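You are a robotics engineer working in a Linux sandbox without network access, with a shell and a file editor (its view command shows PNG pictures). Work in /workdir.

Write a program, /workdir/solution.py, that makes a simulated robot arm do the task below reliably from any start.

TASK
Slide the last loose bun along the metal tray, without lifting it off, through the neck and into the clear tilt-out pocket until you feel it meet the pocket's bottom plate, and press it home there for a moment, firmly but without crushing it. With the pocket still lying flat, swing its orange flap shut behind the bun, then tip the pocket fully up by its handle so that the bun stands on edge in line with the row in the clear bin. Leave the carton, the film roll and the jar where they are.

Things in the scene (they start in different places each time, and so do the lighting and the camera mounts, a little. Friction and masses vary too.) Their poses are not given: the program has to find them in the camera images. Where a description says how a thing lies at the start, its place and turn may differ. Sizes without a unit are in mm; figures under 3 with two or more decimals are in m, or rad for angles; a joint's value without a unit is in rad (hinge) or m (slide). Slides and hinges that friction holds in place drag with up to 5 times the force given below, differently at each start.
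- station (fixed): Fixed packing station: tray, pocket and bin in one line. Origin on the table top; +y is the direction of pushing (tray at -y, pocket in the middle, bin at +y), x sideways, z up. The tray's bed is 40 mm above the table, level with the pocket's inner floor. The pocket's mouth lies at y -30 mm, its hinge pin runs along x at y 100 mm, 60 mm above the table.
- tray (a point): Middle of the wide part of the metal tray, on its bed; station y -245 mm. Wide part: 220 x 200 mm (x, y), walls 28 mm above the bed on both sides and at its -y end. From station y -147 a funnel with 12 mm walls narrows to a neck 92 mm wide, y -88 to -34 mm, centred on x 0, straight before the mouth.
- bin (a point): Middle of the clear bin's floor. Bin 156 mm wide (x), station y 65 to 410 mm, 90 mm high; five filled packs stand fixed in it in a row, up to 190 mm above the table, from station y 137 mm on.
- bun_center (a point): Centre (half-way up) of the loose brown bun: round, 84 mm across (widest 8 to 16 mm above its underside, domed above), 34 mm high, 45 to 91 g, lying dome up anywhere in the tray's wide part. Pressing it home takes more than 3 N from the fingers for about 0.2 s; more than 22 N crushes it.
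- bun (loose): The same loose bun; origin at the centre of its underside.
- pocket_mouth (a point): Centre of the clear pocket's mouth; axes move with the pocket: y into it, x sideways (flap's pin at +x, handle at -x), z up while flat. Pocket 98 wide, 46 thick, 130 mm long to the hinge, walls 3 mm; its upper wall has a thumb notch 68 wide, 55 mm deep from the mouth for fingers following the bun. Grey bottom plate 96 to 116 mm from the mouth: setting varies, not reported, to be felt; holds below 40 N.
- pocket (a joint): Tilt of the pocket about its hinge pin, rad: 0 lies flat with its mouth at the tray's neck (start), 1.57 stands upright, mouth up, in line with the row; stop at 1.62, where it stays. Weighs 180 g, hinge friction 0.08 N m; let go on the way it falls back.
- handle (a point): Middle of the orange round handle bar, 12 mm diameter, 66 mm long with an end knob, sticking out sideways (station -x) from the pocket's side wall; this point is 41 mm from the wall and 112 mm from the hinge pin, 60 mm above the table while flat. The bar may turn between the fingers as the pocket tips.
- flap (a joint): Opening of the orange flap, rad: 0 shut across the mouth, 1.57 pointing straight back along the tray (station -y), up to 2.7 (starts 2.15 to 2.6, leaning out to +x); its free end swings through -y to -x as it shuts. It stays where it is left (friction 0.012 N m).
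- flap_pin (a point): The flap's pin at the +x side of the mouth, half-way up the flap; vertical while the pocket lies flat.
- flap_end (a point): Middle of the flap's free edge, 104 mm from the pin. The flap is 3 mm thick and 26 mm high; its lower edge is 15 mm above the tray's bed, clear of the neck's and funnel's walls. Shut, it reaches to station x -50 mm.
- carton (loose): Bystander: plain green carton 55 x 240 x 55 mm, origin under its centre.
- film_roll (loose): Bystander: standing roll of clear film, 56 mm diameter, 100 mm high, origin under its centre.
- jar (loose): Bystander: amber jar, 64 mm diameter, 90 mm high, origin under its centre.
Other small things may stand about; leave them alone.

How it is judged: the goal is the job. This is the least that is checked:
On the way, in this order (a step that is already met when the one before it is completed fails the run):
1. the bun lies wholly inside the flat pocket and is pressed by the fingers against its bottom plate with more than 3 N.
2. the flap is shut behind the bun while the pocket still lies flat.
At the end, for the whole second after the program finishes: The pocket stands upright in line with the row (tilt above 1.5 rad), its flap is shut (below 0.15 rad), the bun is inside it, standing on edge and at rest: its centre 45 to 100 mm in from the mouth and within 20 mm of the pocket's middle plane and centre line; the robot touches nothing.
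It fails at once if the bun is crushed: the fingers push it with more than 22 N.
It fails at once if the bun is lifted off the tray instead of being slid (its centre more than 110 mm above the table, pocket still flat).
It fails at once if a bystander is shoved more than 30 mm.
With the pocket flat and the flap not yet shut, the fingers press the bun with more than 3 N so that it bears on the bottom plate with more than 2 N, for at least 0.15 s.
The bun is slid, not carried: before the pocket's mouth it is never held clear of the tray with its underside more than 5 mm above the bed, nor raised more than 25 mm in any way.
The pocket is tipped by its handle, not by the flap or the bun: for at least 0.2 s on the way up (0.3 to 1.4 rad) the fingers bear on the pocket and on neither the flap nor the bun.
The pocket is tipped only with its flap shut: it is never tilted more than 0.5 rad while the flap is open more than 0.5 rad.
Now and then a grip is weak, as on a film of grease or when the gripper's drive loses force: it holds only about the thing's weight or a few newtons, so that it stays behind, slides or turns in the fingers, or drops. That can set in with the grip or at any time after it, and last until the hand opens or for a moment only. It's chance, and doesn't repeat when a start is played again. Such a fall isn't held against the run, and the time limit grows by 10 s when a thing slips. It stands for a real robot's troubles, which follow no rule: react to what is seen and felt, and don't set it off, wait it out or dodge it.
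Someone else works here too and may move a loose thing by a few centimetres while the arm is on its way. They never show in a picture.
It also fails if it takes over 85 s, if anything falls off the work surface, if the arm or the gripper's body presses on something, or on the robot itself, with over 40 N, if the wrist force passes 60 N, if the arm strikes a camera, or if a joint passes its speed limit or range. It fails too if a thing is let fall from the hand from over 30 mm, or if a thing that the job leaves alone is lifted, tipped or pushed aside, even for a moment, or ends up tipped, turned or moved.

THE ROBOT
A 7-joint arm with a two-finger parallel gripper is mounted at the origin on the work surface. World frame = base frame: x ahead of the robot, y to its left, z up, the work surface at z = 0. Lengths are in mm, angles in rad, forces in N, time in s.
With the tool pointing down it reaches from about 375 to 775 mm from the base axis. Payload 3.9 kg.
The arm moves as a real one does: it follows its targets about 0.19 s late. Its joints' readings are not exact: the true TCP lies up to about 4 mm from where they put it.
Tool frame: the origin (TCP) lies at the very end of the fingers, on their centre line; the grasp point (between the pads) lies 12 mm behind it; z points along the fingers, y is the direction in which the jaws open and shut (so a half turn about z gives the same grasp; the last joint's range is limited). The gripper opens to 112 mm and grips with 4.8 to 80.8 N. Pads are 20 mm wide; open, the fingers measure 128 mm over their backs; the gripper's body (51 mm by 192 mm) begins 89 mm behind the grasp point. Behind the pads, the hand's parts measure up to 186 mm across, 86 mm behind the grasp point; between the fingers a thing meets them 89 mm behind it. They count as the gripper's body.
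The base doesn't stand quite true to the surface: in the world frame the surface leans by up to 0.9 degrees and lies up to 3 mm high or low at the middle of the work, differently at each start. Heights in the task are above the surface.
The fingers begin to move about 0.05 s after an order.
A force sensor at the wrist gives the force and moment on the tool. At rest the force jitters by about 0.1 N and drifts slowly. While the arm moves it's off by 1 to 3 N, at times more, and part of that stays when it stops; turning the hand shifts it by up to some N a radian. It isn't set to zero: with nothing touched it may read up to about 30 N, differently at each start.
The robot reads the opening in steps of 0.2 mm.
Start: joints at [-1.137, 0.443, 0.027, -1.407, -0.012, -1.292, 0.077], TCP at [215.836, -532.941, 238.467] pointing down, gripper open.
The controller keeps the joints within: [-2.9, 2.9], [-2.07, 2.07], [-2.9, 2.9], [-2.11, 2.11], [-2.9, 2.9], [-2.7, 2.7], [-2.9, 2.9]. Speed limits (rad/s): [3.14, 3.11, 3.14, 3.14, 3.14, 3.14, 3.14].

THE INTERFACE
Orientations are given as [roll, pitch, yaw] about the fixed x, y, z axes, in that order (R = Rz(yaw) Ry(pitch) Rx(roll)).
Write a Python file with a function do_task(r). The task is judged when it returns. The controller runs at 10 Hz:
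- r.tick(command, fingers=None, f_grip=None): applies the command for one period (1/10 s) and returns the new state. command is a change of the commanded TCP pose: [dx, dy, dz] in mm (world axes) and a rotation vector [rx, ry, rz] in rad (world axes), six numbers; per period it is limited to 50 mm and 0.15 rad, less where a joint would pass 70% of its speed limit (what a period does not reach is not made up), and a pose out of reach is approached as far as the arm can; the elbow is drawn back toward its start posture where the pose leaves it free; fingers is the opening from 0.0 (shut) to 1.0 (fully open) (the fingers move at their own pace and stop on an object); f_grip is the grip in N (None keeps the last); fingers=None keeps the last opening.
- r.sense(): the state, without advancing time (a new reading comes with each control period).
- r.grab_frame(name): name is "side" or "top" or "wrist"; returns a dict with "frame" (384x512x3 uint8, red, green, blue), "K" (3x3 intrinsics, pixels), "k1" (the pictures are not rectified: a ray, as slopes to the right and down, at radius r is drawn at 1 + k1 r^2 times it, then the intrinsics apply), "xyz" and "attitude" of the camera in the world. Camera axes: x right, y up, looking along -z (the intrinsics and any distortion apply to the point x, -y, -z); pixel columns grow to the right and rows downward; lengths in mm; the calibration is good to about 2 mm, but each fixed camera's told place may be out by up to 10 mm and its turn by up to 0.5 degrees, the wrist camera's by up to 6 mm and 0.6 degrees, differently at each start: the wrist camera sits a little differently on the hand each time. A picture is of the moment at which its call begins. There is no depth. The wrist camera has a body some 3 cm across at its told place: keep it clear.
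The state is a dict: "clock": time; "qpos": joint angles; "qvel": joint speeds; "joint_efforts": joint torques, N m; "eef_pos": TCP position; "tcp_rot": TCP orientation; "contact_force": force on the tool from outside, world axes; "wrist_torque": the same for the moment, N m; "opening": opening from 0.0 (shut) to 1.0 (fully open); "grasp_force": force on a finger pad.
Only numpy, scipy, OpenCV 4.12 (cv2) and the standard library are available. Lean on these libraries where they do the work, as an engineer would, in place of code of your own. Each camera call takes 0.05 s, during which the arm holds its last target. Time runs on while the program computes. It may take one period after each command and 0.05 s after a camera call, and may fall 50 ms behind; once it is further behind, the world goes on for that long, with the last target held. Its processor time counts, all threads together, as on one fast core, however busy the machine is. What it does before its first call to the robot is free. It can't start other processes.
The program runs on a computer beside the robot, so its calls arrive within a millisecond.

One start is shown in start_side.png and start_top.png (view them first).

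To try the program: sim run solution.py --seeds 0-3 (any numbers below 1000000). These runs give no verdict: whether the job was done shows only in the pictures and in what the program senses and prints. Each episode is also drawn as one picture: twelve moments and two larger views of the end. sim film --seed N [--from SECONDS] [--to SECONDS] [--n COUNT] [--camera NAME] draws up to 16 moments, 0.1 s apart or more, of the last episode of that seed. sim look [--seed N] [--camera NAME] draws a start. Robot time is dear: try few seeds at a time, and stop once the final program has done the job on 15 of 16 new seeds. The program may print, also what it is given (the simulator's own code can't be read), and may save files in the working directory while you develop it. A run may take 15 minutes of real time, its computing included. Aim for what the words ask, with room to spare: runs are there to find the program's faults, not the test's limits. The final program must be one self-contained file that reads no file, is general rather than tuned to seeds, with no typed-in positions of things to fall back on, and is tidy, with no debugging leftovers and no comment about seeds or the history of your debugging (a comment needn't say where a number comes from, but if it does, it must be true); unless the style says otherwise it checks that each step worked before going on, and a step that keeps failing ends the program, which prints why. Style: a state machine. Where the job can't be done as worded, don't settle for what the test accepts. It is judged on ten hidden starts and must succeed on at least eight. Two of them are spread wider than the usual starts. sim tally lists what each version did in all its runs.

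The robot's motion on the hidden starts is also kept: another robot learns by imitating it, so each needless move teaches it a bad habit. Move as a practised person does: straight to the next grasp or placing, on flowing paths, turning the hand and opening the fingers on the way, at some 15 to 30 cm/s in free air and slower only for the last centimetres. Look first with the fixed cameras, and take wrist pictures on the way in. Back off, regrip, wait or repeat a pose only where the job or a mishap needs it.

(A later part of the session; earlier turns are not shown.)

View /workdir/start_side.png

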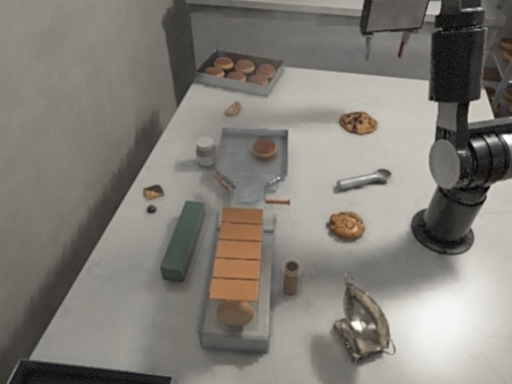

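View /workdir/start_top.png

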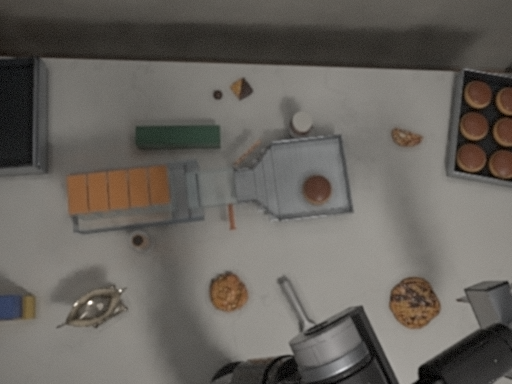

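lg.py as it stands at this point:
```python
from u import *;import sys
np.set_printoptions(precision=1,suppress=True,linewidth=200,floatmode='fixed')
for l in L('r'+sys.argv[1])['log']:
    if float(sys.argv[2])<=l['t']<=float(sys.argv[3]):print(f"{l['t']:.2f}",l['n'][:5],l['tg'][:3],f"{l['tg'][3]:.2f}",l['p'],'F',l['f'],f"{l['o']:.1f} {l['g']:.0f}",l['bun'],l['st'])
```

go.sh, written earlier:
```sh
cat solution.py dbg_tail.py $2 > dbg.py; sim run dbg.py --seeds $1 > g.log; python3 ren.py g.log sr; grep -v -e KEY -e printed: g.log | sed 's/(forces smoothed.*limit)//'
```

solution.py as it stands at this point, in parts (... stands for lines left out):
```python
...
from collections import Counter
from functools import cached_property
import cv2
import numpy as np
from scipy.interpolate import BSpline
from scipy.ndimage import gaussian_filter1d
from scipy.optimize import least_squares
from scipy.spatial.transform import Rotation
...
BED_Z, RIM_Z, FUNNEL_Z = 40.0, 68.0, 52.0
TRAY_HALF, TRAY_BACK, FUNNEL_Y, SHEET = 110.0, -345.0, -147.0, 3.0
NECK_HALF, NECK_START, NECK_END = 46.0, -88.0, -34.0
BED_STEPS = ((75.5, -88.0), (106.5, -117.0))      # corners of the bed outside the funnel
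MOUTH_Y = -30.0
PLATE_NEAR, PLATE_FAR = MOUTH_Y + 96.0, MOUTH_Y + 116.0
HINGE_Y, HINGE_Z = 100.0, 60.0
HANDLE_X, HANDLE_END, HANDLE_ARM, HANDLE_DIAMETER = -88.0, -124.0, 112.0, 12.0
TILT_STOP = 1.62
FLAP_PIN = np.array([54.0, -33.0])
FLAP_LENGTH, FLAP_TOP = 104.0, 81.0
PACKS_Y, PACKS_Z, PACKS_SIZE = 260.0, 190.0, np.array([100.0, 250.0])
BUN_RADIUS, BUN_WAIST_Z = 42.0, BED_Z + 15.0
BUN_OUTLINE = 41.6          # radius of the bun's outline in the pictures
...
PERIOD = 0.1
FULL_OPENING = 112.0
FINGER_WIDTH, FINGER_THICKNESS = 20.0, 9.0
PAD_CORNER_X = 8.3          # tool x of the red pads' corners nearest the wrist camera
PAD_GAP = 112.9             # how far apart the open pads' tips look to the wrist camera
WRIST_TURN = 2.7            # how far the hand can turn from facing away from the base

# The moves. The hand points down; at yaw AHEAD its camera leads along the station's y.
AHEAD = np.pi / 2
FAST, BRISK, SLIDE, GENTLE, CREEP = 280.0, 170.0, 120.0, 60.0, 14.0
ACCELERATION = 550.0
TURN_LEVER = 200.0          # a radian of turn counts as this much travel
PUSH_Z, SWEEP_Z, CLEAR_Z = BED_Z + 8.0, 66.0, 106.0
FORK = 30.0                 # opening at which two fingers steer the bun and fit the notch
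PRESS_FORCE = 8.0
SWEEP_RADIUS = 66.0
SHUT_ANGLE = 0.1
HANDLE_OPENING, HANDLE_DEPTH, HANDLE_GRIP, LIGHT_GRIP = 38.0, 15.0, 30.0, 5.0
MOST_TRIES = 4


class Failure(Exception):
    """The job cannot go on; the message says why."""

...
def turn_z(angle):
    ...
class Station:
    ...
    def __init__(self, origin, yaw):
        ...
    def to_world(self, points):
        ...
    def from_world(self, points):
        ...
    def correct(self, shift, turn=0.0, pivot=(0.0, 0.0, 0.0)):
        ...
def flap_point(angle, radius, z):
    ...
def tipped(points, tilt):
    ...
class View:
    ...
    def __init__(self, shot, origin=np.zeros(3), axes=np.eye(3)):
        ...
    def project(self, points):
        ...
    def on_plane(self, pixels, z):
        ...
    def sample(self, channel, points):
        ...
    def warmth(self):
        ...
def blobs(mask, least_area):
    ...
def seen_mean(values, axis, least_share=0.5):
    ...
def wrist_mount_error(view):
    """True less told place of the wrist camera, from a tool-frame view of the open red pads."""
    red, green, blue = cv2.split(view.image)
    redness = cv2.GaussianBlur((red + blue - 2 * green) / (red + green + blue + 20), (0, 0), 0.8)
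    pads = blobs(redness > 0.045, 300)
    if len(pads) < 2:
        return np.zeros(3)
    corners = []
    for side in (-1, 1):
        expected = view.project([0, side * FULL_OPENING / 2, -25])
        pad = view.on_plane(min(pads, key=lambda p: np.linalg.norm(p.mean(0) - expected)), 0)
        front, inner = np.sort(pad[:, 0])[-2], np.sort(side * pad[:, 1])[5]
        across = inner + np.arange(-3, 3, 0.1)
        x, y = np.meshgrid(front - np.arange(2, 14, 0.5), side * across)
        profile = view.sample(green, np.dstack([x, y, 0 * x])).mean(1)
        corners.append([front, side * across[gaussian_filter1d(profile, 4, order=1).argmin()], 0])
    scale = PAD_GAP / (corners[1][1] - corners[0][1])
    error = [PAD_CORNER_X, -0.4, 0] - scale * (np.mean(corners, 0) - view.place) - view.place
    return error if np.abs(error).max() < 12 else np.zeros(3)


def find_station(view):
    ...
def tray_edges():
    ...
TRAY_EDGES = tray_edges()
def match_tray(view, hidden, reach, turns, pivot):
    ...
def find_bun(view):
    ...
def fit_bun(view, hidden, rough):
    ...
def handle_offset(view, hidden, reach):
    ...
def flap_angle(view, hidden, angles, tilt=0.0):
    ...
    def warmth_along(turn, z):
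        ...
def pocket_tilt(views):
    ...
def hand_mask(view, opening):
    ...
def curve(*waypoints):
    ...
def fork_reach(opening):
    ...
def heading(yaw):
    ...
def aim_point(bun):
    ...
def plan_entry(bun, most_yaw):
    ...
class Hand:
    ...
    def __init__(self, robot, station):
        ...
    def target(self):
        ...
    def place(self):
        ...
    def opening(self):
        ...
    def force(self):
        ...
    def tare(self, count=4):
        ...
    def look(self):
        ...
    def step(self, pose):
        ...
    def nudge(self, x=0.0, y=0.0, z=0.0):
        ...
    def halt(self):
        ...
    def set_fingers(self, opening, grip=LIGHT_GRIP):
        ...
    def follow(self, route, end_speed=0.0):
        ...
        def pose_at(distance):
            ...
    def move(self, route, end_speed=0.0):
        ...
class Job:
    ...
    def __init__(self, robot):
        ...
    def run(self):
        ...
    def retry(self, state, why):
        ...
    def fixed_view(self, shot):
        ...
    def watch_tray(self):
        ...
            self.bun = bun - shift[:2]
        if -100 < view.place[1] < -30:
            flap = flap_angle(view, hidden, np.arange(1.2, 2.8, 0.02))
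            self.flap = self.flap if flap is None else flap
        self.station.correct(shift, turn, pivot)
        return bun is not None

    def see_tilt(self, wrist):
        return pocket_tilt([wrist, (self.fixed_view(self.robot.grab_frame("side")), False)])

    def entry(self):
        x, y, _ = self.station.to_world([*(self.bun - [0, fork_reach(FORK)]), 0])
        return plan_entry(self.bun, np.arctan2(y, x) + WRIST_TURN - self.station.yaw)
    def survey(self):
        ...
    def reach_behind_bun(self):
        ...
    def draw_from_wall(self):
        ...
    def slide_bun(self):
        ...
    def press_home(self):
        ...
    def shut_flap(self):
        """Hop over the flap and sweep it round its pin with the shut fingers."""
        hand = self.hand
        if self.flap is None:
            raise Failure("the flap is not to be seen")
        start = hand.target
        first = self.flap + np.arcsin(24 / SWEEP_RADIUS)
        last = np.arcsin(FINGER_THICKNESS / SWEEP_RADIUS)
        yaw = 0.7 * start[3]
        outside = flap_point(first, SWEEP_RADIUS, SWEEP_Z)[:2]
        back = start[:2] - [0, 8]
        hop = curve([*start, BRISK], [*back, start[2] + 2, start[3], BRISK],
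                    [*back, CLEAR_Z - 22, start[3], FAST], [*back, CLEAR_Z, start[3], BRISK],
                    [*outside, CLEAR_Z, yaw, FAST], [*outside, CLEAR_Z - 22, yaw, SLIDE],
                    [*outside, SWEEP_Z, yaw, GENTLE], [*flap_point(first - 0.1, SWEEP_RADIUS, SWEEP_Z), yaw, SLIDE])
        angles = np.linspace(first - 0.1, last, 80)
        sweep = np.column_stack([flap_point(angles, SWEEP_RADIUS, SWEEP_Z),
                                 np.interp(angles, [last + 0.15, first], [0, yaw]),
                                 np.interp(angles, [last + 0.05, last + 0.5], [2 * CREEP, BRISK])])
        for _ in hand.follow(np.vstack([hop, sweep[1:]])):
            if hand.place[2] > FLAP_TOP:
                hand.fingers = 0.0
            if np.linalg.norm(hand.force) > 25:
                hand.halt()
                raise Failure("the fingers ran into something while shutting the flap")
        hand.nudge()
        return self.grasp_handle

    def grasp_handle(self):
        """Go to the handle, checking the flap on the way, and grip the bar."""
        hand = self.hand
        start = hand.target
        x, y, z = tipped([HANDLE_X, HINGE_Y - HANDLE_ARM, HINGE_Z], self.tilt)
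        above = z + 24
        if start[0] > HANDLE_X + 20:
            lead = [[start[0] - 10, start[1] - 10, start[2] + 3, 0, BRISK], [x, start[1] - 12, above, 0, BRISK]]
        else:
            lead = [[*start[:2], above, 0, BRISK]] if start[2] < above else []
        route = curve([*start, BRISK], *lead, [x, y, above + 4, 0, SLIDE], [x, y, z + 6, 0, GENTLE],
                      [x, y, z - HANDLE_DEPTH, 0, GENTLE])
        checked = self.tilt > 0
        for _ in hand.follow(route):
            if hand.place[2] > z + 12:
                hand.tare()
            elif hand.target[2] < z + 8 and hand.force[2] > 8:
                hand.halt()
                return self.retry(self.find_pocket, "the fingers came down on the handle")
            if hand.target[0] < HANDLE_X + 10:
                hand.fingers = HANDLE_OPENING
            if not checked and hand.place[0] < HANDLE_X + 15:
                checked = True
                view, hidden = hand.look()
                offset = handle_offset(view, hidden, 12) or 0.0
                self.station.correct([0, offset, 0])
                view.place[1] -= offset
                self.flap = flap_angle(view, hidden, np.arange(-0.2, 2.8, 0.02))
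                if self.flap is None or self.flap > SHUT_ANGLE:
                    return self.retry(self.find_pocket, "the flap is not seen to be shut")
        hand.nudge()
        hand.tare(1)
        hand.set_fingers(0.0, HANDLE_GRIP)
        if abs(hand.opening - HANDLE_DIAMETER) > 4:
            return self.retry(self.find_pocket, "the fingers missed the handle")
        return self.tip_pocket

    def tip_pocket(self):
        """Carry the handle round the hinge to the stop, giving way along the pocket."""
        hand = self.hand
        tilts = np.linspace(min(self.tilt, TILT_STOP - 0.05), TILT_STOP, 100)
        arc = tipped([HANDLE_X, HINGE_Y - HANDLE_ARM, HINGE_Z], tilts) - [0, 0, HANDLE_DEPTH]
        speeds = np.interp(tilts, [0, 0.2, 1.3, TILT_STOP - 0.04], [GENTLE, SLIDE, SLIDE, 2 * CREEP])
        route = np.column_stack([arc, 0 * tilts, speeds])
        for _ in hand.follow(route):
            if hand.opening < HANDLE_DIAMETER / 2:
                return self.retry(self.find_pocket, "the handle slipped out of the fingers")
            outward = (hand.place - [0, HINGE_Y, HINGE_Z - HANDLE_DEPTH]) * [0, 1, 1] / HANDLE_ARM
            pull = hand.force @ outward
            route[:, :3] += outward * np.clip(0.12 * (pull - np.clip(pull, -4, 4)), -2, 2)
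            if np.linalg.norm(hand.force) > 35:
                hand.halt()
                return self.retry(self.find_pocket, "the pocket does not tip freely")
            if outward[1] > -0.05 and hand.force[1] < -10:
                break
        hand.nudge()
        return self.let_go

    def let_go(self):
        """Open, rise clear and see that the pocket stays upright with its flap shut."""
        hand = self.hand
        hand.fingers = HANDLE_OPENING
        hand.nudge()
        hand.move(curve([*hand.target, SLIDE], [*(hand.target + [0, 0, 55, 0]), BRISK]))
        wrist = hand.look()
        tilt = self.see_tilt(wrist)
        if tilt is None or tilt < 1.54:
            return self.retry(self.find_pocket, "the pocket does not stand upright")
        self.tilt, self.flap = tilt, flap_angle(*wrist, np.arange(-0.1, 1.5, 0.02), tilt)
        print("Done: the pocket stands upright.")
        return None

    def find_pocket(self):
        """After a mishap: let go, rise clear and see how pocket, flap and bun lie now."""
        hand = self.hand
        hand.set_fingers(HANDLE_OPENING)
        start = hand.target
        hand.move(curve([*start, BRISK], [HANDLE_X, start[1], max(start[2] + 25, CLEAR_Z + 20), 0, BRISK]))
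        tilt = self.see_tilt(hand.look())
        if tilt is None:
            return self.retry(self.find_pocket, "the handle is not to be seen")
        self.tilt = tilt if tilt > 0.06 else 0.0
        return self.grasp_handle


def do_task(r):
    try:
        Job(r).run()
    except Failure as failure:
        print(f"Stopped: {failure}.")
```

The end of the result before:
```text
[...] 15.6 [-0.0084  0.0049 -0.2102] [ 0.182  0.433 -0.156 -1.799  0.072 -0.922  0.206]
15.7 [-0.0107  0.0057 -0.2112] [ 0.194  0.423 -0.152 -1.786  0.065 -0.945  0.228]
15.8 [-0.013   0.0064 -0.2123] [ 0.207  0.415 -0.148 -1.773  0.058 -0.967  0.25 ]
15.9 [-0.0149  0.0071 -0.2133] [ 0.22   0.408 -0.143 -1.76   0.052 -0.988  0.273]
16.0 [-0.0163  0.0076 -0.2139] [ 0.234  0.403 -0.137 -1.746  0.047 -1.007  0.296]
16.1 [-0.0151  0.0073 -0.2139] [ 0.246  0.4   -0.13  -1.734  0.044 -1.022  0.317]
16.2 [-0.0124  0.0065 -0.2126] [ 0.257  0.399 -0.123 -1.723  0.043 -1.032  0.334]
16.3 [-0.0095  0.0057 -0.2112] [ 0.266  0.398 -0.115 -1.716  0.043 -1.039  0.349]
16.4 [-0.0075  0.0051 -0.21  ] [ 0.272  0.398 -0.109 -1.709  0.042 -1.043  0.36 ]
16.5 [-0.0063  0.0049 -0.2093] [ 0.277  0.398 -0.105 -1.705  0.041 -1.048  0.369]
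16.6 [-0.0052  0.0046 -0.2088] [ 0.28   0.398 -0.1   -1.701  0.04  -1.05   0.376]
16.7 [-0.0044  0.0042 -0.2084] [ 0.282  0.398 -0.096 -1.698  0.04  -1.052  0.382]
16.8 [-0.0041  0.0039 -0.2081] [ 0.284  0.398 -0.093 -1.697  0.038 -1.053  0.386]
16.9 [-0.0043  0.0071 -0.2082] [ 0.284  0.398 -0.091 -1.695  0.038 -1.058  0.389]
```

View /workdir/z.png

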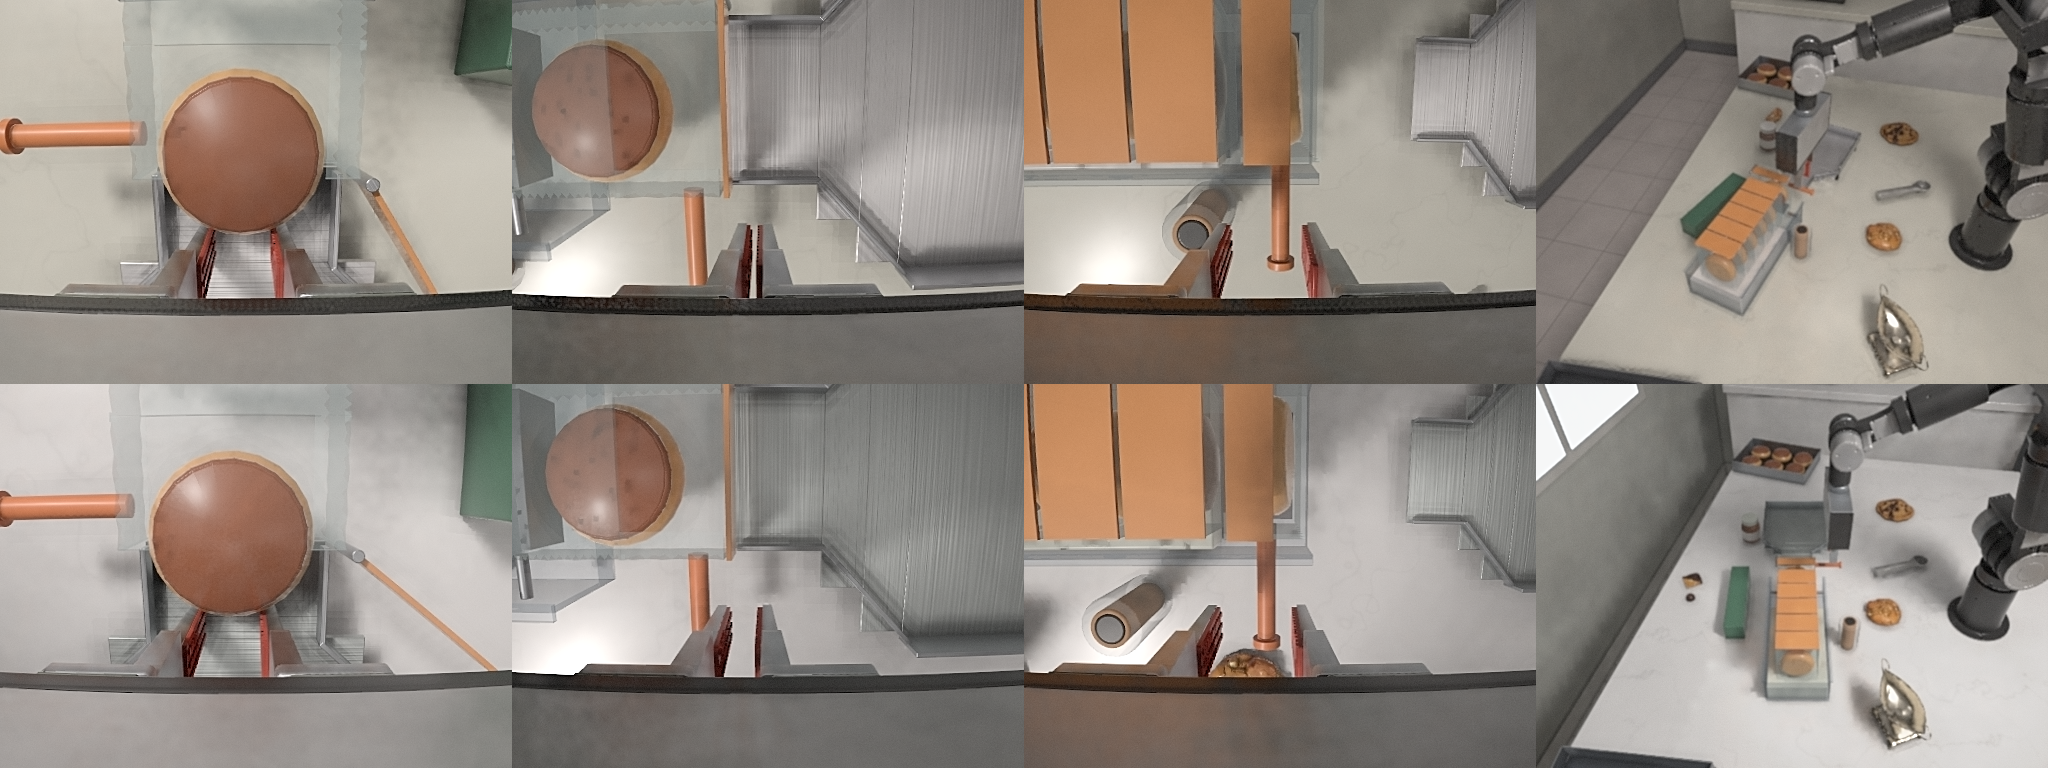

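```bash
cd /workdir; cat > ed.py <<'E'
s=open('solution.py').read()
def rep(a,b):
    global s
    assert s.count(a)==1,(s.count(a),a)
    s=s.replace(a,b)
def between(a,b,new):
    global s
    i=s.index(a);j=s.index(b,i);s=s[:i]+new+s[j:]
def done(): open('solution.py','w').write(s)
E
python3 - <<'E'
from ed import *
rep("38.0, 15.0, 30.0, 5.0","38.0, 24.0, 20.0, 5.0")
rep("8.0, 66.0, 106.0","8.0, 68.0, 106.0")
rep("[PAD_CORNER_X, -0.4, 0]","[PAD_CORNER_X, 0, 0]")
between("        back = start[:2] - [0, 8]","        angles = np.linspace(first",'''        back = hand.place[:2] - [0, 9]
        leave = [[*back, z, start[3], speed] for z, speed in
                 ((PUSH_Z, GENTLE / 2), (PUSH_Z + 8, FAST), (CLEAR_Z - 22, FAST), (CLEAR_Z, BRISK))]
        hop = curve([*start, BRISK], *(leave if start[2] < FLAP_TOP else []),
                    [*outside, CLEAR_Z, yaw, FAST], [*outside, CLEAR_Z - 22, yaw, SLIDE],
                    [*outside, SWEEP_Z, yaw, GENTLE],
                    [*flap_point(first - 0.1, SWEEP_RADIUS, SWEEP_Z), yaw, SLIDE])
''')
rep("np.arcsin(FINGER_THICKNESS / SWEEP_RADIUS)","np.arcsin((FINGER_THICKNESS - 1) / SWEEP_RADIUS)")
rep("if not checked and hand.place[0] < HANDLE_X + 15:","if not checked and hand.place[0] < x + 15 and hand.place[1] < y + 35:")
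rep('''self.retry(self.find_pocket, "the flap is not seen''','''self.retry(self.find_flap, "the flap is not seen''')
rep("[x, y, z + 6, 0, GENTLE]","[x, y, z + 6, 0, 1.3 * GENTLE]")
between("    def tip_pocket","def do_task",'''    def tip_pocket(self):
        """Carry the handle round the hinge until the stop is felt, giving way along the pocket."""
        hand = self.hand
        tilts = np.linspace(self.tilt, TILT_STOP + 0.15, 100)
        # The bar rolls toward the fingertips as it turns between the pads.
        depths = HANDLE_DEPTH - HANDLE_DIAMETER / 2 * (tilts - self.tilt)
        arc = tipped([HANDLE_X, HINGE_Y - HANDLE_ARM, HINGE_Z], tilts) - np.outer(depths, [0, 0, 1])
        arc[:, 1] += hand.place[1] - arc[0, 1]
        speeds = np.interp(tilts, [0, 0.2, 1.35, TILT_STOP], [GENTLE, SLIDE, SLIDE, 1.6 * CREEP])
        route = np.column_stack([arc, 0 * tilts, speeds])
        drag = np.inf
        for _ in hand.follow(route):
            if hand.opening < HANDLE_DIAMETER / 2:
                hand.halt()
                return self.retry(self.find_pocket, "the handle slipped out of the fingers")
            if np.linalg.norm(hand.force) > 35:
                hand.halt()
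                return self.retry(self.find_pocket, "the pocket does not tip freely")
            tilt = tilts[np.linalg.norm(arc - hand.place, axis=1).argmin()]
            outward = np.array([0, -np.cos(tilt), np.sin(tilt)])
            pull = hand.force @ outward
            route[:, :3] += outward * 0.06 * (pull - np.clip(pull, -5, 5))
            if tilt > TILT_STOP - 0.15:
                drag = min(drag, -hand.force[1])
                if tilt > TILT_STOP - 0.05 and -hand.force[1] > drag + 4:
                    break
        return self.let_go

    def let_go(self):
        """Open, rise clear and see that the pocket stays upright."""
        hand = self.hand
        hand.fingers = HANDLE_OPENING
        hand.halt()
        hand.move(curve([*hand.target, SLIDE], [*(hand.target + [0, 0, 55, 0]), BRISK]))
        tilt = self.see_tilt()
        if tilt is None or tilt < UPRIGHT:
            return self.retry(self.find_pocket, "the pocket does not stand upright")
        self.tilt = tilt
        return None

    def find_pocket(self):
        """After a mishap at the handle: let go, rise clear and see how the pocket lies now."""
        hand = self.hand
        start = hand.target
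        hand.fingers = HANDLE_OPENING
        clear = HINGE_Z + np.sqrt(max((HANDLE_ARM + 40) ** 2 - (HINGE_Y - start[1]) ** 2, 0))
        hand.move(curve([*start, BRISK], [*start[:2], max(start[2] + 1, clear), 0, BRISK]))
        tilt = self.see_tilt()
        if tilt is None:
            return self.retry(self.find_pocket, "the handle is not to be seen")
        self.tilt = tilt if tilt > 0.06 else 0.0
        return self.grasp_handle if tilt < UPRIGHT else None

    def find_flap(self):
        """After a mishap at the flap: look from over the neck where flap and bun are now."""
        hand = self.hand
        start = hand.target
        hand.move(curve([*start, BRISK], [*start[:2], CLEAR_Z + 30, 0, BRISK],
                        [0, NECK_END - 25, CLEAR_Z + 30, 0, BRISK]))
        view, hidden = hand.look()
        bun, self.flap = find_bun(view), flap_angle(view, hidden, np.arange(-0.2, 2.8, 0.02))
        if bun is not None and bun[1] < MOUTH_Y + BUN_RADIUS - 10:
            raise Failure("the bun has come out of the pocket and is in the flap's way")
        return self.grasp_handle if self.flap is not None and self.flap < SHUT_ANGLE else self.shut_flap


''')
between("    def see_tilt","    def entry",'''    def see_tilt(self):
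        return pocket_tilt([self.hand.look(), (self.fixed_view(self.robot.grab_frame("side")), False)])

''')
rep("SHUT_ANGLE = 0.1\n","SHUT_ANGLE, UPRIGHT = 0.1, 1.55\n")
done()
E
sh go.sh 0-5; python3 lg.py 2 8.5 30 | cut -c1-92
```

```text
seed 0: ran (19.56 s, 0.06 s of it while the program computed)
  peaks : {'wrist_N': 25.19, 'joint_speed': 0.29}
    survey@0.1(flap 2.17 tilt 0.00)[  -2. -187.] reach_behind_bun@3.7[  -1. -186.] slide_bun@6.8(flap 2.2 tilt 0.00) press_home@9.3 shut_flap@12.6 grasp_handle@14.9(flap -0.01 tilt 0.00) tip_pocket@17.4 let_go@18.3(flap -0.01 tilt 1.61)
    peakF {'reach_': 2.4, 'slide_': 1.5, 'press_': 9.0, 'shut_f': 7.6, 'grasp_': 12.1, 'tip_po': 26.1, 'let_go': 3.3} plate 116.4 q7 -1.63
seed 1: ran (20.51 s, 0.06 s of it while the program computed)
  peaks : {'wrist_N': 16.99, 'joint_speed': 0.3}
    Trying again: the bun is not where it was.
    survey@0.1(flap 2.45 tilt 0.00)[ -17. -226.] reach_behind_bun@3.3[ -17. -238.] reach_behind_bun@4.4[ -17. -239.] slide_bun@8.1(flap 2.37 tilt 0.00) press_home@10.3 shut_flap@13.6 grasp_handle@15.8(flap -0.04 tilt 0.00) tip_pocket@18.3 let_go@19.2(flap -0.04 tilt 1.63)
    peakF {'reach_': 2.7, 'slide_': 1.7, 'press_': 9.7, 'shut_f': 8.5, 'grasp_': 16.8, 'tip_po': 16.9, 'let_go': 5.2} plate 112.2 q7 -1.92
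seed 2: ran (19.1 s, 0.05 s of it while the program computed)
  peaks : {'wrist_N': 26.18, 'joint_speed': 0.3}
    survey@0.1(flap 2.28 tilt 0.00)[  10. -188.] reach_behind_bun@3.7[  11. -184.] slide_bun@6.8(flap 2.34 tilt 0.00) press_home@8.8 shut_flap@12.2 grasp_handle@14.4(flap -0.04 tilt 0.00) tip_pocket@16.9 let_go@17.8(flap -0.04 tilt 1.63)
    peakF {'reach_': 2.7, 'slide_': 1.8, 'press_': 8.3, 'shut_f': 7.3, 'grasp_': 20.6, 'tip_po': 26.4, 'let_go': 2.8} plate 108.8 q7 -1.87
seed 3: ran (18.85 s)
  peaks : {'wrist_N': 36.3, 'joint_speed': 0.29}
    Trying again: the pocket does not tip freely.
    survey@0.1(flap 2.14 tilt 0.00)[  36. -256.] reach_behind_bun@4.0[  38. -254.] slide_bun@7.9(flap 2.2 tilt 0.00) press_home@9.2 shut_flap@12.5 grasp_handle@14.8(flap -0.04 tilt 0.00) tip_pocket@16.8 find_pocket@17.6(flap -0.04 tilt 1.57)
    peakF {'reach_': 2.6, 'slide_': 1.5, 'press_': 10.8, 'shut_f': 9.9, 'grasp_': 17.0, 'tip_po': 35.6, 'find_p': 2.8} plate 98.9 q7 -2.0
seed 4: ran (9.7 s)
  peaks : {'wrist_N': 20.22, 'joint_speed': 0.29}
    Trying again: the bun is not where it was.
    Trying again: the bun jammed on its way.
    Stopped the wrist camera does not see the bun
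    survey@0.1(flap 2.42 tilt 0.00)[   6. -195.] reach_behind_bun@2.5[  10. -224.] reach_behind_bun@3.5[  11. -224.] slide_bun@7.0(flap 2.16 tilt 0.00)
    peakF {'reach_': 4.0, 'slide_': 18.5} plate [] q7 -1.69
seed 5: ran (22.1 s)
  peaks : {'wrist_N': 43.77, 'joint_speed': 0.28}
    Trying again: the pocket does not tip freely.
    survey@0.1(flap 2.35 tilt 0.00)[ -48. -232.] reach_behind_bun@3.5[ -47. -226.] slide_bun@7.2(flap 2.43 tilt 0.00) press_home@9.4 shut_flap@12.8 grasp_handle@15.0(flap -0.04 tilt 0.00) tip_pocket@16.7 find_pocket@17.5(flap -0.04 tilt 1.46) grasp_handle@19.0(flap -0.04 tilt 1.46) tip_pocket@19.9 let_go@20.8(flap -0.04 tilt 1.61)
    peakF {'reach_': 3.8, 'slide_': 1.7, 'press_': 8.6, 'shut_f': 7.4, 'grasp_': 23.8, 'tip_po': 43.8, 'find_p': 1.9, 'let_go': 3.9} plate 113.5 q7 -1.28
seed 0 drawn, picture: /workdir/pics/film_56_0.png
seed 1 drawn, picture: /workdir/pics/film_56_1.png
seed 2 drawn, picture: /workdir/pics/film_56_2.png
seed 3 drawn, picture: /workdir/pics/film_56_3.png
seed 4 drawn, picture: /workdir/pics/film_56_4.png
seed 5 drawn, picture: /workdir/pics/film_56_5.png
6 run
8.55 press [-0.0 -8.6 48.0] 1.57 [ -0.0 -12.5  48.8] F [-0.5 -7.5 -0.0] 30.1 3 [  0.5 -23.0]
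8.65 press [-0.0 -8.5 48.0] 1.57 [ -0.0 -12.4  48.8] F [-0.5 -8.1 -0.0] 30.1 4 [  0.5 -23.0]
8.75 press [-0.0 -8.5 48.0] 1.57 [ -0.1 -12.4  48.8] F [-0.8 -8.3 -0.0] 30.1 4 [  0.5 -23.0]
8.85 press [-0.0 -8.6 48.0] 1.57 [ -0.1 -12.4  48.8] F [-0.8 -8.3  0.2] 30.1 4 [  0.5 -23.0]
8.95 shut_ [ -0.0 -14.0  48.2] 1.57 [ -0.1 -12.5  48.8] F [-1.0 -7.2  0.2] 30.1 3 [  0.5 -23
9.05 shut_ [ -0.1 -21.4  52.6] 1.57 [  0.1 -12.5  48.9] F [-0.8 -6.2 -0.8] 30.1 3 [  0.5 -23
9.15 shut_ [ -0.1 -21.4  67.7] 1.57 [  1.1 -13.0  49.5] F [ 0.4 -0.5 -1.2] 30.1 0 [  0.5 -23
9.25 shut_ [ -0.1 -21.4  88.3] 1.57 [ -0.7 -15.6  54.1] F [-0.3  0.7 -2.1] 30.1 0 [  0.5 -23
9.35 shut_ [  9.5 -24.7 102.2] 1.53 [ -0.4 -17.9  69.0] F [-0.4  0.6  0.4] 30.1 0 [  0.5 -23
9.45 shut_ [ 28.0 -31.0 105.0] 1.46 [  5.3 -19.8  86.2] F [-0.8  0.7  0.8] 30.1 0 [  0.5 -23
9.55 shut_ [ 47.1 -37.6 105.9] 1.38 [ 17.9 -23.6 100.3] F [-0.0  0.7 -0.2] 27.2 0 [  0.5 -23
9.65 shut_ [ 67.6 -44.6 105.9] 1.29 [ 34.9 -29.1 108.1] F [ 0.7 -0.7  0.8] 16.6 0 [  0.5 -23
9.75 shut_ [ 89.8 -52.2 104.7] 1.20 [ 53.3 -35.4 110.0] F [ 0.2 -0.4 -0.6] 4.5 0 [  0.5 -23.
9.85 shut_ [108.0 -58.4 101.0] 1.12 [ 73.7 -42.4 110.0] F [ 0.0  0.6 -0.3] 0.5 0 [  0.5 -23.
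9.95 shut_ [114.0 -60.5  89.5] 1.10 [ 93.4 -49.2 107.7] F [ 0.6 -0.7  0.3] 0.5 0 [  0.5 -23.
10.05 shut_ [114.0 -60.5  79.2] 1.10 [107.0 -54.1 100.8] F [0.9 0.1 1.1] 0.5 0 [  0.5 -23.0]
10.15 shut_ [113.6 -61.2  71.3] 1.10 [111.3 -56.8  91.0] F [ 0.3  0.2 -0.6] 0.5 0 [  0.5 -23
10.25 shut_ [110.9 -66.5  68.0] 1.09 [112.1 -59.3  81.7] F [-0.1 -0.5 -0.7] 0.5 0 [  0.5 -23
10.35 shut_ [108.8 -69.7  68.0] 1.03 [114.2 -63.1  76.4] F [ 0.3  0.1 -0.6] 0.5 0 [  0.5 -23
10.45 shut_ [101.0 -79.4  68.0] 0.94 [112.4 -66.1  72.6] F [-0.0  1.1 -0.6] 0.5 0 [  0.5 -23
10.55 shut_ [ 91.4 -87.4  68.0] 0.86 [107.5 -71.2  68.6] F [ 0.7  1.2 -0.5] 0.5 0 [  0.5 -23
10.65 shut_ [ 80.6 -93.4  68.0] 0.77 [ 99.4 -78.7  64.5] F [ 1.7  1.6 -0.6] 0.5 1 [  0.5 -23
10.75 shut_ [ 68.8 -97.3  68.0] 0.69 [ 89.9 -85.9  63.6] F [ 1.3  2.3 -0.3] 0.5 0 [  0.5 -23
10.85 shut_ [ 56.4 -99.0  68.0] 0.60 [ 79.2 -92.9  63.6] F [0.8 0.8 0.0] 0.5 0 [  0.5 -23.0]
10.95 shut_ [ 44.0 -98.2  68.0] 0.52 [ 67.2 -99.4  63.8] F [1.4 0.2 0.0] 0.5 0 [  0.5 -23.0]
11.05 shut_ [ 32.0 -95.2  68.0] 0.43 [  55.0 -101.8   64.1] F [1.0 1.3 0.9] 0.5 0 [  0.5 -23
11.15 shut_ [ 20.7 -90.0  68.0] 0.35 [  42.9 -100.9   64.2] F [ 0.8  1.0 -0.6] 0.5 0 [  0.5 
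11.25 shut_ [ 10.6 -82.7  68.0] 0.26 [ 31.3 -97.7  64.4] F [ 0.5 -0.0 -0.5] 0.5 0 [  0.5 -23
11.35 shut_ [  2.0 -73.7  68.0] 0.18 [ 20.4 -92.5  64.6] F [ 0.4 -0.4 -1.2] 0.5 0 [  0.5 -23
11.45 shut_ [ -3.5 -65.4  68.0] 0.11 [ 10.8 -85.2  64.8] F [1.4 0.2 0.3] 0.5 0 [  0.5 -23.0]
11.55 shut_ [ -6.8 -58.7  68.0] 0.06 [  3.1 -77.2  65.0] F [ 1.3 -0.1  0.1] 0.5 0 [  0.5 -23
11.65 shut_ [ -8.7 -53.5  68.0] 0.02 [ -2.3 -69.5  65.1] F [ 1.3 -0.6 -0.6] 0.5 0 [  0.5 -23
11.75 shut_ [-10.0 -49.3  68.0] 0.00 [ -5.8 -63.1  65.1] F [1.6 0.3 0.3] 0.5 0 [  0.5 -23.0]
11.85 shut_ [-10.8 -45.5  68.0] 0.00 [ -8.0 -57.9  65.1] F [ 1.7 -1.0  0.4] 0.5 0 [  0.5 -23
11.95 shut_ [-11.3 -42.8  68.0] 0.00 [ -9.8 -54.0  65.3] F [ 1.4 -0.4  0.3] 0.5 0 [  0.5 -23
12.05 shut_ [-11.5 -41.0  68.0] 0.00 [-11.3 -50.7  66.6] F [ 0.9 -0.7 -0.9] 0.5 0 [  0.5 -23
12.15 shut_ [-11.5 -41.0  68.0] 0.00 [-11.7 -46.6  67.6] F [ 0.5  0.1 -1.1] 0.5 0 [  0.5 -23
12.25 grasp [-15.8 -44.3  69.2] 0.00 [-11.7 -43.3  68.1] F [ 1.2 -0.5 -1.1] 0.5 0 [  0.5 -23
12.35 grasp [-25.7 -48.3  71.5] 0.00 [-12.5 -41.8  68.8] F [ 4.3 -3.0 -2.1] 0.5 2 [  0.5 -23
12.45 grasp [-41.6 -51.2  74.9] 0.00 [-19.3 -42.5  70.2] F [ 1.2  0.7 -0.2] 0.5 0 [  0.5 -23
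12.55 grasp [-58.2 -52.0  78.2] 0.00 [-30.5 -46.0  72.5] F [ 1.3 -0.9 -0.7] 0.5 0 [  0.5 -23
12.65 grasp [-74.4 -49.9  81.6] 0.00 [-44.5 -47.4  75.7] F [-0.4  0.8  1.4] 0.5 0 [  0.5 -23
12.75 grasp [-86.1 -41.0  84.8] 0.00 [-59.8 -47.9  78.9] F [-0.1  0.2  0.7] 0.5 0 [  0.5 -23
12.85 grasp [-88.0 -27.5  86.3] 0.00 [-73.8 -44.8  82.4] F [-1.4  0.8  0.5] 3.3 0 [  0.5 -23
13.00 grasp [-88.0 -16.0  84.2] 0.00 [-84.1 -32.5  86.2] F [-1.0  0.0 -0.5] 20.1 0 [  0.5 -2
13.10 grasp [-88.0 -12.0  75.9] 0.00 [-86.1 -25.0  85.8] F [ 0.2  0.8 -0.0] 32.4 0 [  0.5 -2
13.20 grasp [-88.0 -12.0  67.4] 0.00 [-86.6 -19.8  83.6] F [ 0.0 -0.5 -0.6] 37.4 0 [  0.5 -2
13.30 grasp [-88.0 -12.0  59.6] 0.00 [-86.0 -15.8  78.5] F [-0.1  0.7  0.4] 37.9 0 [  0.5 -2
13.40 grasp [-88.0 -12.0  52.4] 0.00 [-86.6 -12.7  69.8] F [ 0.4 -0.3 -0.4] 37.9 0 [  0.5 -2
13.50 grasp [-88.0 -12.0  45.8] 0.00 [-87.2 -10.4  60.8] F [ 0.4 -0.0 -0.4] 37.9 0 [  0.5 -2
13.60 grasp [-88.0 -12.0  39.5] 0.00 [-87.5 -10.3  52.9] F [-0.1 -0.8 -0.6] 37.9 0 [  0.5 -2
13.70 grasp [-88.0 -12.0  36.7] 0.00 [-87.8 -11.1  46.1] F [ 0.2 -0.8 -0.7] 37.9 0 [  0.5 -2
13.80 grasp [-88.0 -12.0  36.0] 0.00 [-88.0 -11.7  40.9] F [ 0.3 -0.6 -0.6] 37.9 0 [  0.5 -2
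13.90 grasp [-88.0 -12.0  36.0] 0.00 [-88.1 -11.9  38.2] F [ 0.5 -0.1 -0.3] 37.9 0 [  0.5 -2
14.00 grasp [-88.0 -12.0  36.0] 0.00 [-87.9 -12.2  37.2] F [-0.3 -0.3 -0.3] 35.3 0 [  0.5 -2
14.10 grasp [-88.0 -12.0  36.0] 0.00 [-87.9 -12.3  36.8] F [-0.0 -0.1 -0.1] 24.4 0 [  0.5 -2
14.20 grasp [-88.0 -12.0  36.0] 0.00 [-87.8 -11.6  36.5] F [-0.0 18.3  3.9] 12.3 9 [  0.5 -2
14.30 grasp [-88.0 -12.0  36.0] 0.00 [-87.8 -10.7  36.3] F [-4.1  8.1 14.5] 10.7 20 [  0.5 -
14.40 grasp [-88.0 -12.0  36.0] 0.00 [-87.8 -10.7  36.2] F [-6.3  6.5 18.5] 10.7 20 [  0.5 -
14.50 tip_p [-88.0 -11.3  41.5] 0.00 [-87.8 -10.7  36.1] F [-7.1  6.9 24.4] 10.7 20 [  0.5 -
14.60 tip_p [-88.0 -10.3  49.1] 0.00 [-87.9 -10.7  36.4] F [-1.2  5.0  5.0] 10.7 20 [  0.5 -
14.70 tip_p [-88.0  -8.7  58.7] 0.00 [-88.0 -10.7  39.2] F [ 8.5  4.7 -5.7] 10.7 20 [  0.5 -
14.80 tip_p [-88.0  -5.9  70.3] 0.00 [-88.1 -10.4  46.3] F [ 7.9  6.9 -7.6] 10.7 20 [  0.5 -
14.90 tip_p [-88.0  -1.9  81.7] 0.00 [-88.1  -9.1  55.8] F [ 8.2  7.7 -8.3] 10.7 20 [  0.5 -
15.00 tip_p [-88.0   3.3  92.6] 0.00 [-88.2  -6.6  66.4] F [ 7.1  5.7 -8.8] 10.7 20 [  0.5 -
15.10 tip_p [-88.0   9.4 102.9] 0.00 [-88.2  -2.9  77.4] F [ 5.9  5.4 -9.1] 10.7 20 [  0.5 -
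15.20 tip_p [-88.0  16.6 112.6] 0.00 [-88.3   1.6  88.0] F [  7.8   6.2 -10.2] 10.7 20 [  0.
15.30 tip_p [-88.0  24.7 121.6] 0.00 [-88.3   7.2  98.2] F [ 6.7  2.8 -8.8] 10.7 20 [  0.5 -
15.40 tip_p [-88.0  33.7 129.7] 0.00 [-88.3  13.6 107.8] F [ 6.7  0.5 -7.9] 10.7 20 [  0.5 -
15.50 tip_p [-88.0  43.3 136.9] 0.00 [-88.3  20.9 116.7] F [ 5.6 -0.8 -7.3] 10.7 20 [  0.5 -
15.60 tip_p [-88.0  53.6 143.1] 0.00 [-88.3  29.0 124.8] F [ 5.2 -3.5 -5.2] 10.7 20 [  0.5 -
15.70 tip_p [-88.0  64.4 148.3] 0.00 [-88.2  37.8 132.1] F [ 5.0 -4.6 -2.5] 10.7 20 [  0.5 -
15.80 tip_p [-88.0  75.7 152.3] 0.00 [-88.2  47.2 138.4] F [ 4.0 -5.6  0.6] 10.7 20 [  0.5 -
15.90 tip_p [-88.0  85.2 154.8] 0.00 [-88.2  57.2 143.8] F [ 3.3 -6.8  3.5] 10.7 20 [  0.5 -
16.00 tip_p [-88.0  92.5 156.1] 0.00 [-88.2  67.3 147.7] F [ 2.2 -8.0  4.3] 10.7 20 [  0.5 -
16.10 tip_p [-88.0  98.2 156.8] 0.00 [-88.2  76.5 150.1] F [ 1.8 -6.0  3.2] 10.7 20 [  0.5 -
16.20 tip_p [-88.0 102.5 157.2] 0.00 [-88.2  83.9 151.6] F [ 2.8 -6.0  3.1] 10.7 20 [  0.5 -
16.30 tip_p [-88.0 105.8 157.3] 0.00 [-88.3  89.8 152.3] F [ 3.1 -4.8  2.5] 10.7 20 [  0.5 -
16.40 tip_p [-88.0 108.4 157.3] 0.00 [-88.2  94.4 152.8] F [ 3.4 -5.3  0.7] 10.7 20 [  0.5 -
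16.50 tip_p [-88.0 110.7 157.3] 0.00 [-88.2  97.9 153.1] F [ 3.5 -5.3 -0.1] 10.7 20 [  0.5 -
16.60 tip_p [-88.0 112.9 157.3] 0.00 [-88.2 100.7 153.2] F [ 3.3 -5.1 -2.5] 10.7 20 [  0.5 -
16.70 tip_p [-88.0 115.1 157.2] 0.00 [-88.2 103.2 153.4] F [ 3.4 -5.1 -3.8] 10.9 21 [  0.5 -
16.80 tip_p [-88.0 117.4 157.0] 0.00 [-88.2 105.5 153.5] F [ 3.5 -5.4 -4.9] 10.9 21 [  0.5 -
16.90 tip_p [-88.0 119.6 156.8] 0.00 [-88.1 105.8 153.6] F [  4.9 -12.4  -9.1] 10.9 21 [  0.
17.00 let_g [-88.1 105.8 153.6] 0.00 [-88.2 106.8 153.7] F [ 1.9 -1.6 -1.4] 13.5 1 [  0.5 -2
17.10 let_g [-88.1 105.8 159.1] 0.00 [-88.5 108.6 153.4] F [-0.5  1.1 -0.3] 24.4 0 [  0.5 -2
17.20 let_g [-88.1 105.8 170.1] 0.00 [-89.0 107.5 154.1] F [-0.4 -0.2 -1.3] 35.3 0 [  0.5 -2
17.30 let_g [-88.1 105.8 183.6] 0.00 [-90.0 106.2 160.4] F [-0.4 -0.1 -0.5] 37.6 0 [  0.5 -2
17.40 let_g [-88.1 105.8 195.6] 0.00 [-89.0 105.8 172.3] F [-0.2  0.1 -0.2] 37.9 0 [  0.5 -2
17.50 let_g [-88.1 105.8 203.2] 0.00 [-88.3 106.4 185.1] F [ 0.1 -0.4 -0.4] 37.9 0 [  0.5 -2
17.60 let_g [-88.1 105.8 207.2] 0.00 [-88.1 107.0 195.7] F [ 0.6 -0.1  1.1] 37.9 0 [  0.5 -2
17.70 let_g [-88.1 105.8 208.6] 0.00 [-88.0 106.6 202.8] F [-0.1 -0.5 -0.0] 37.9 0 [  0.5 -2
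```

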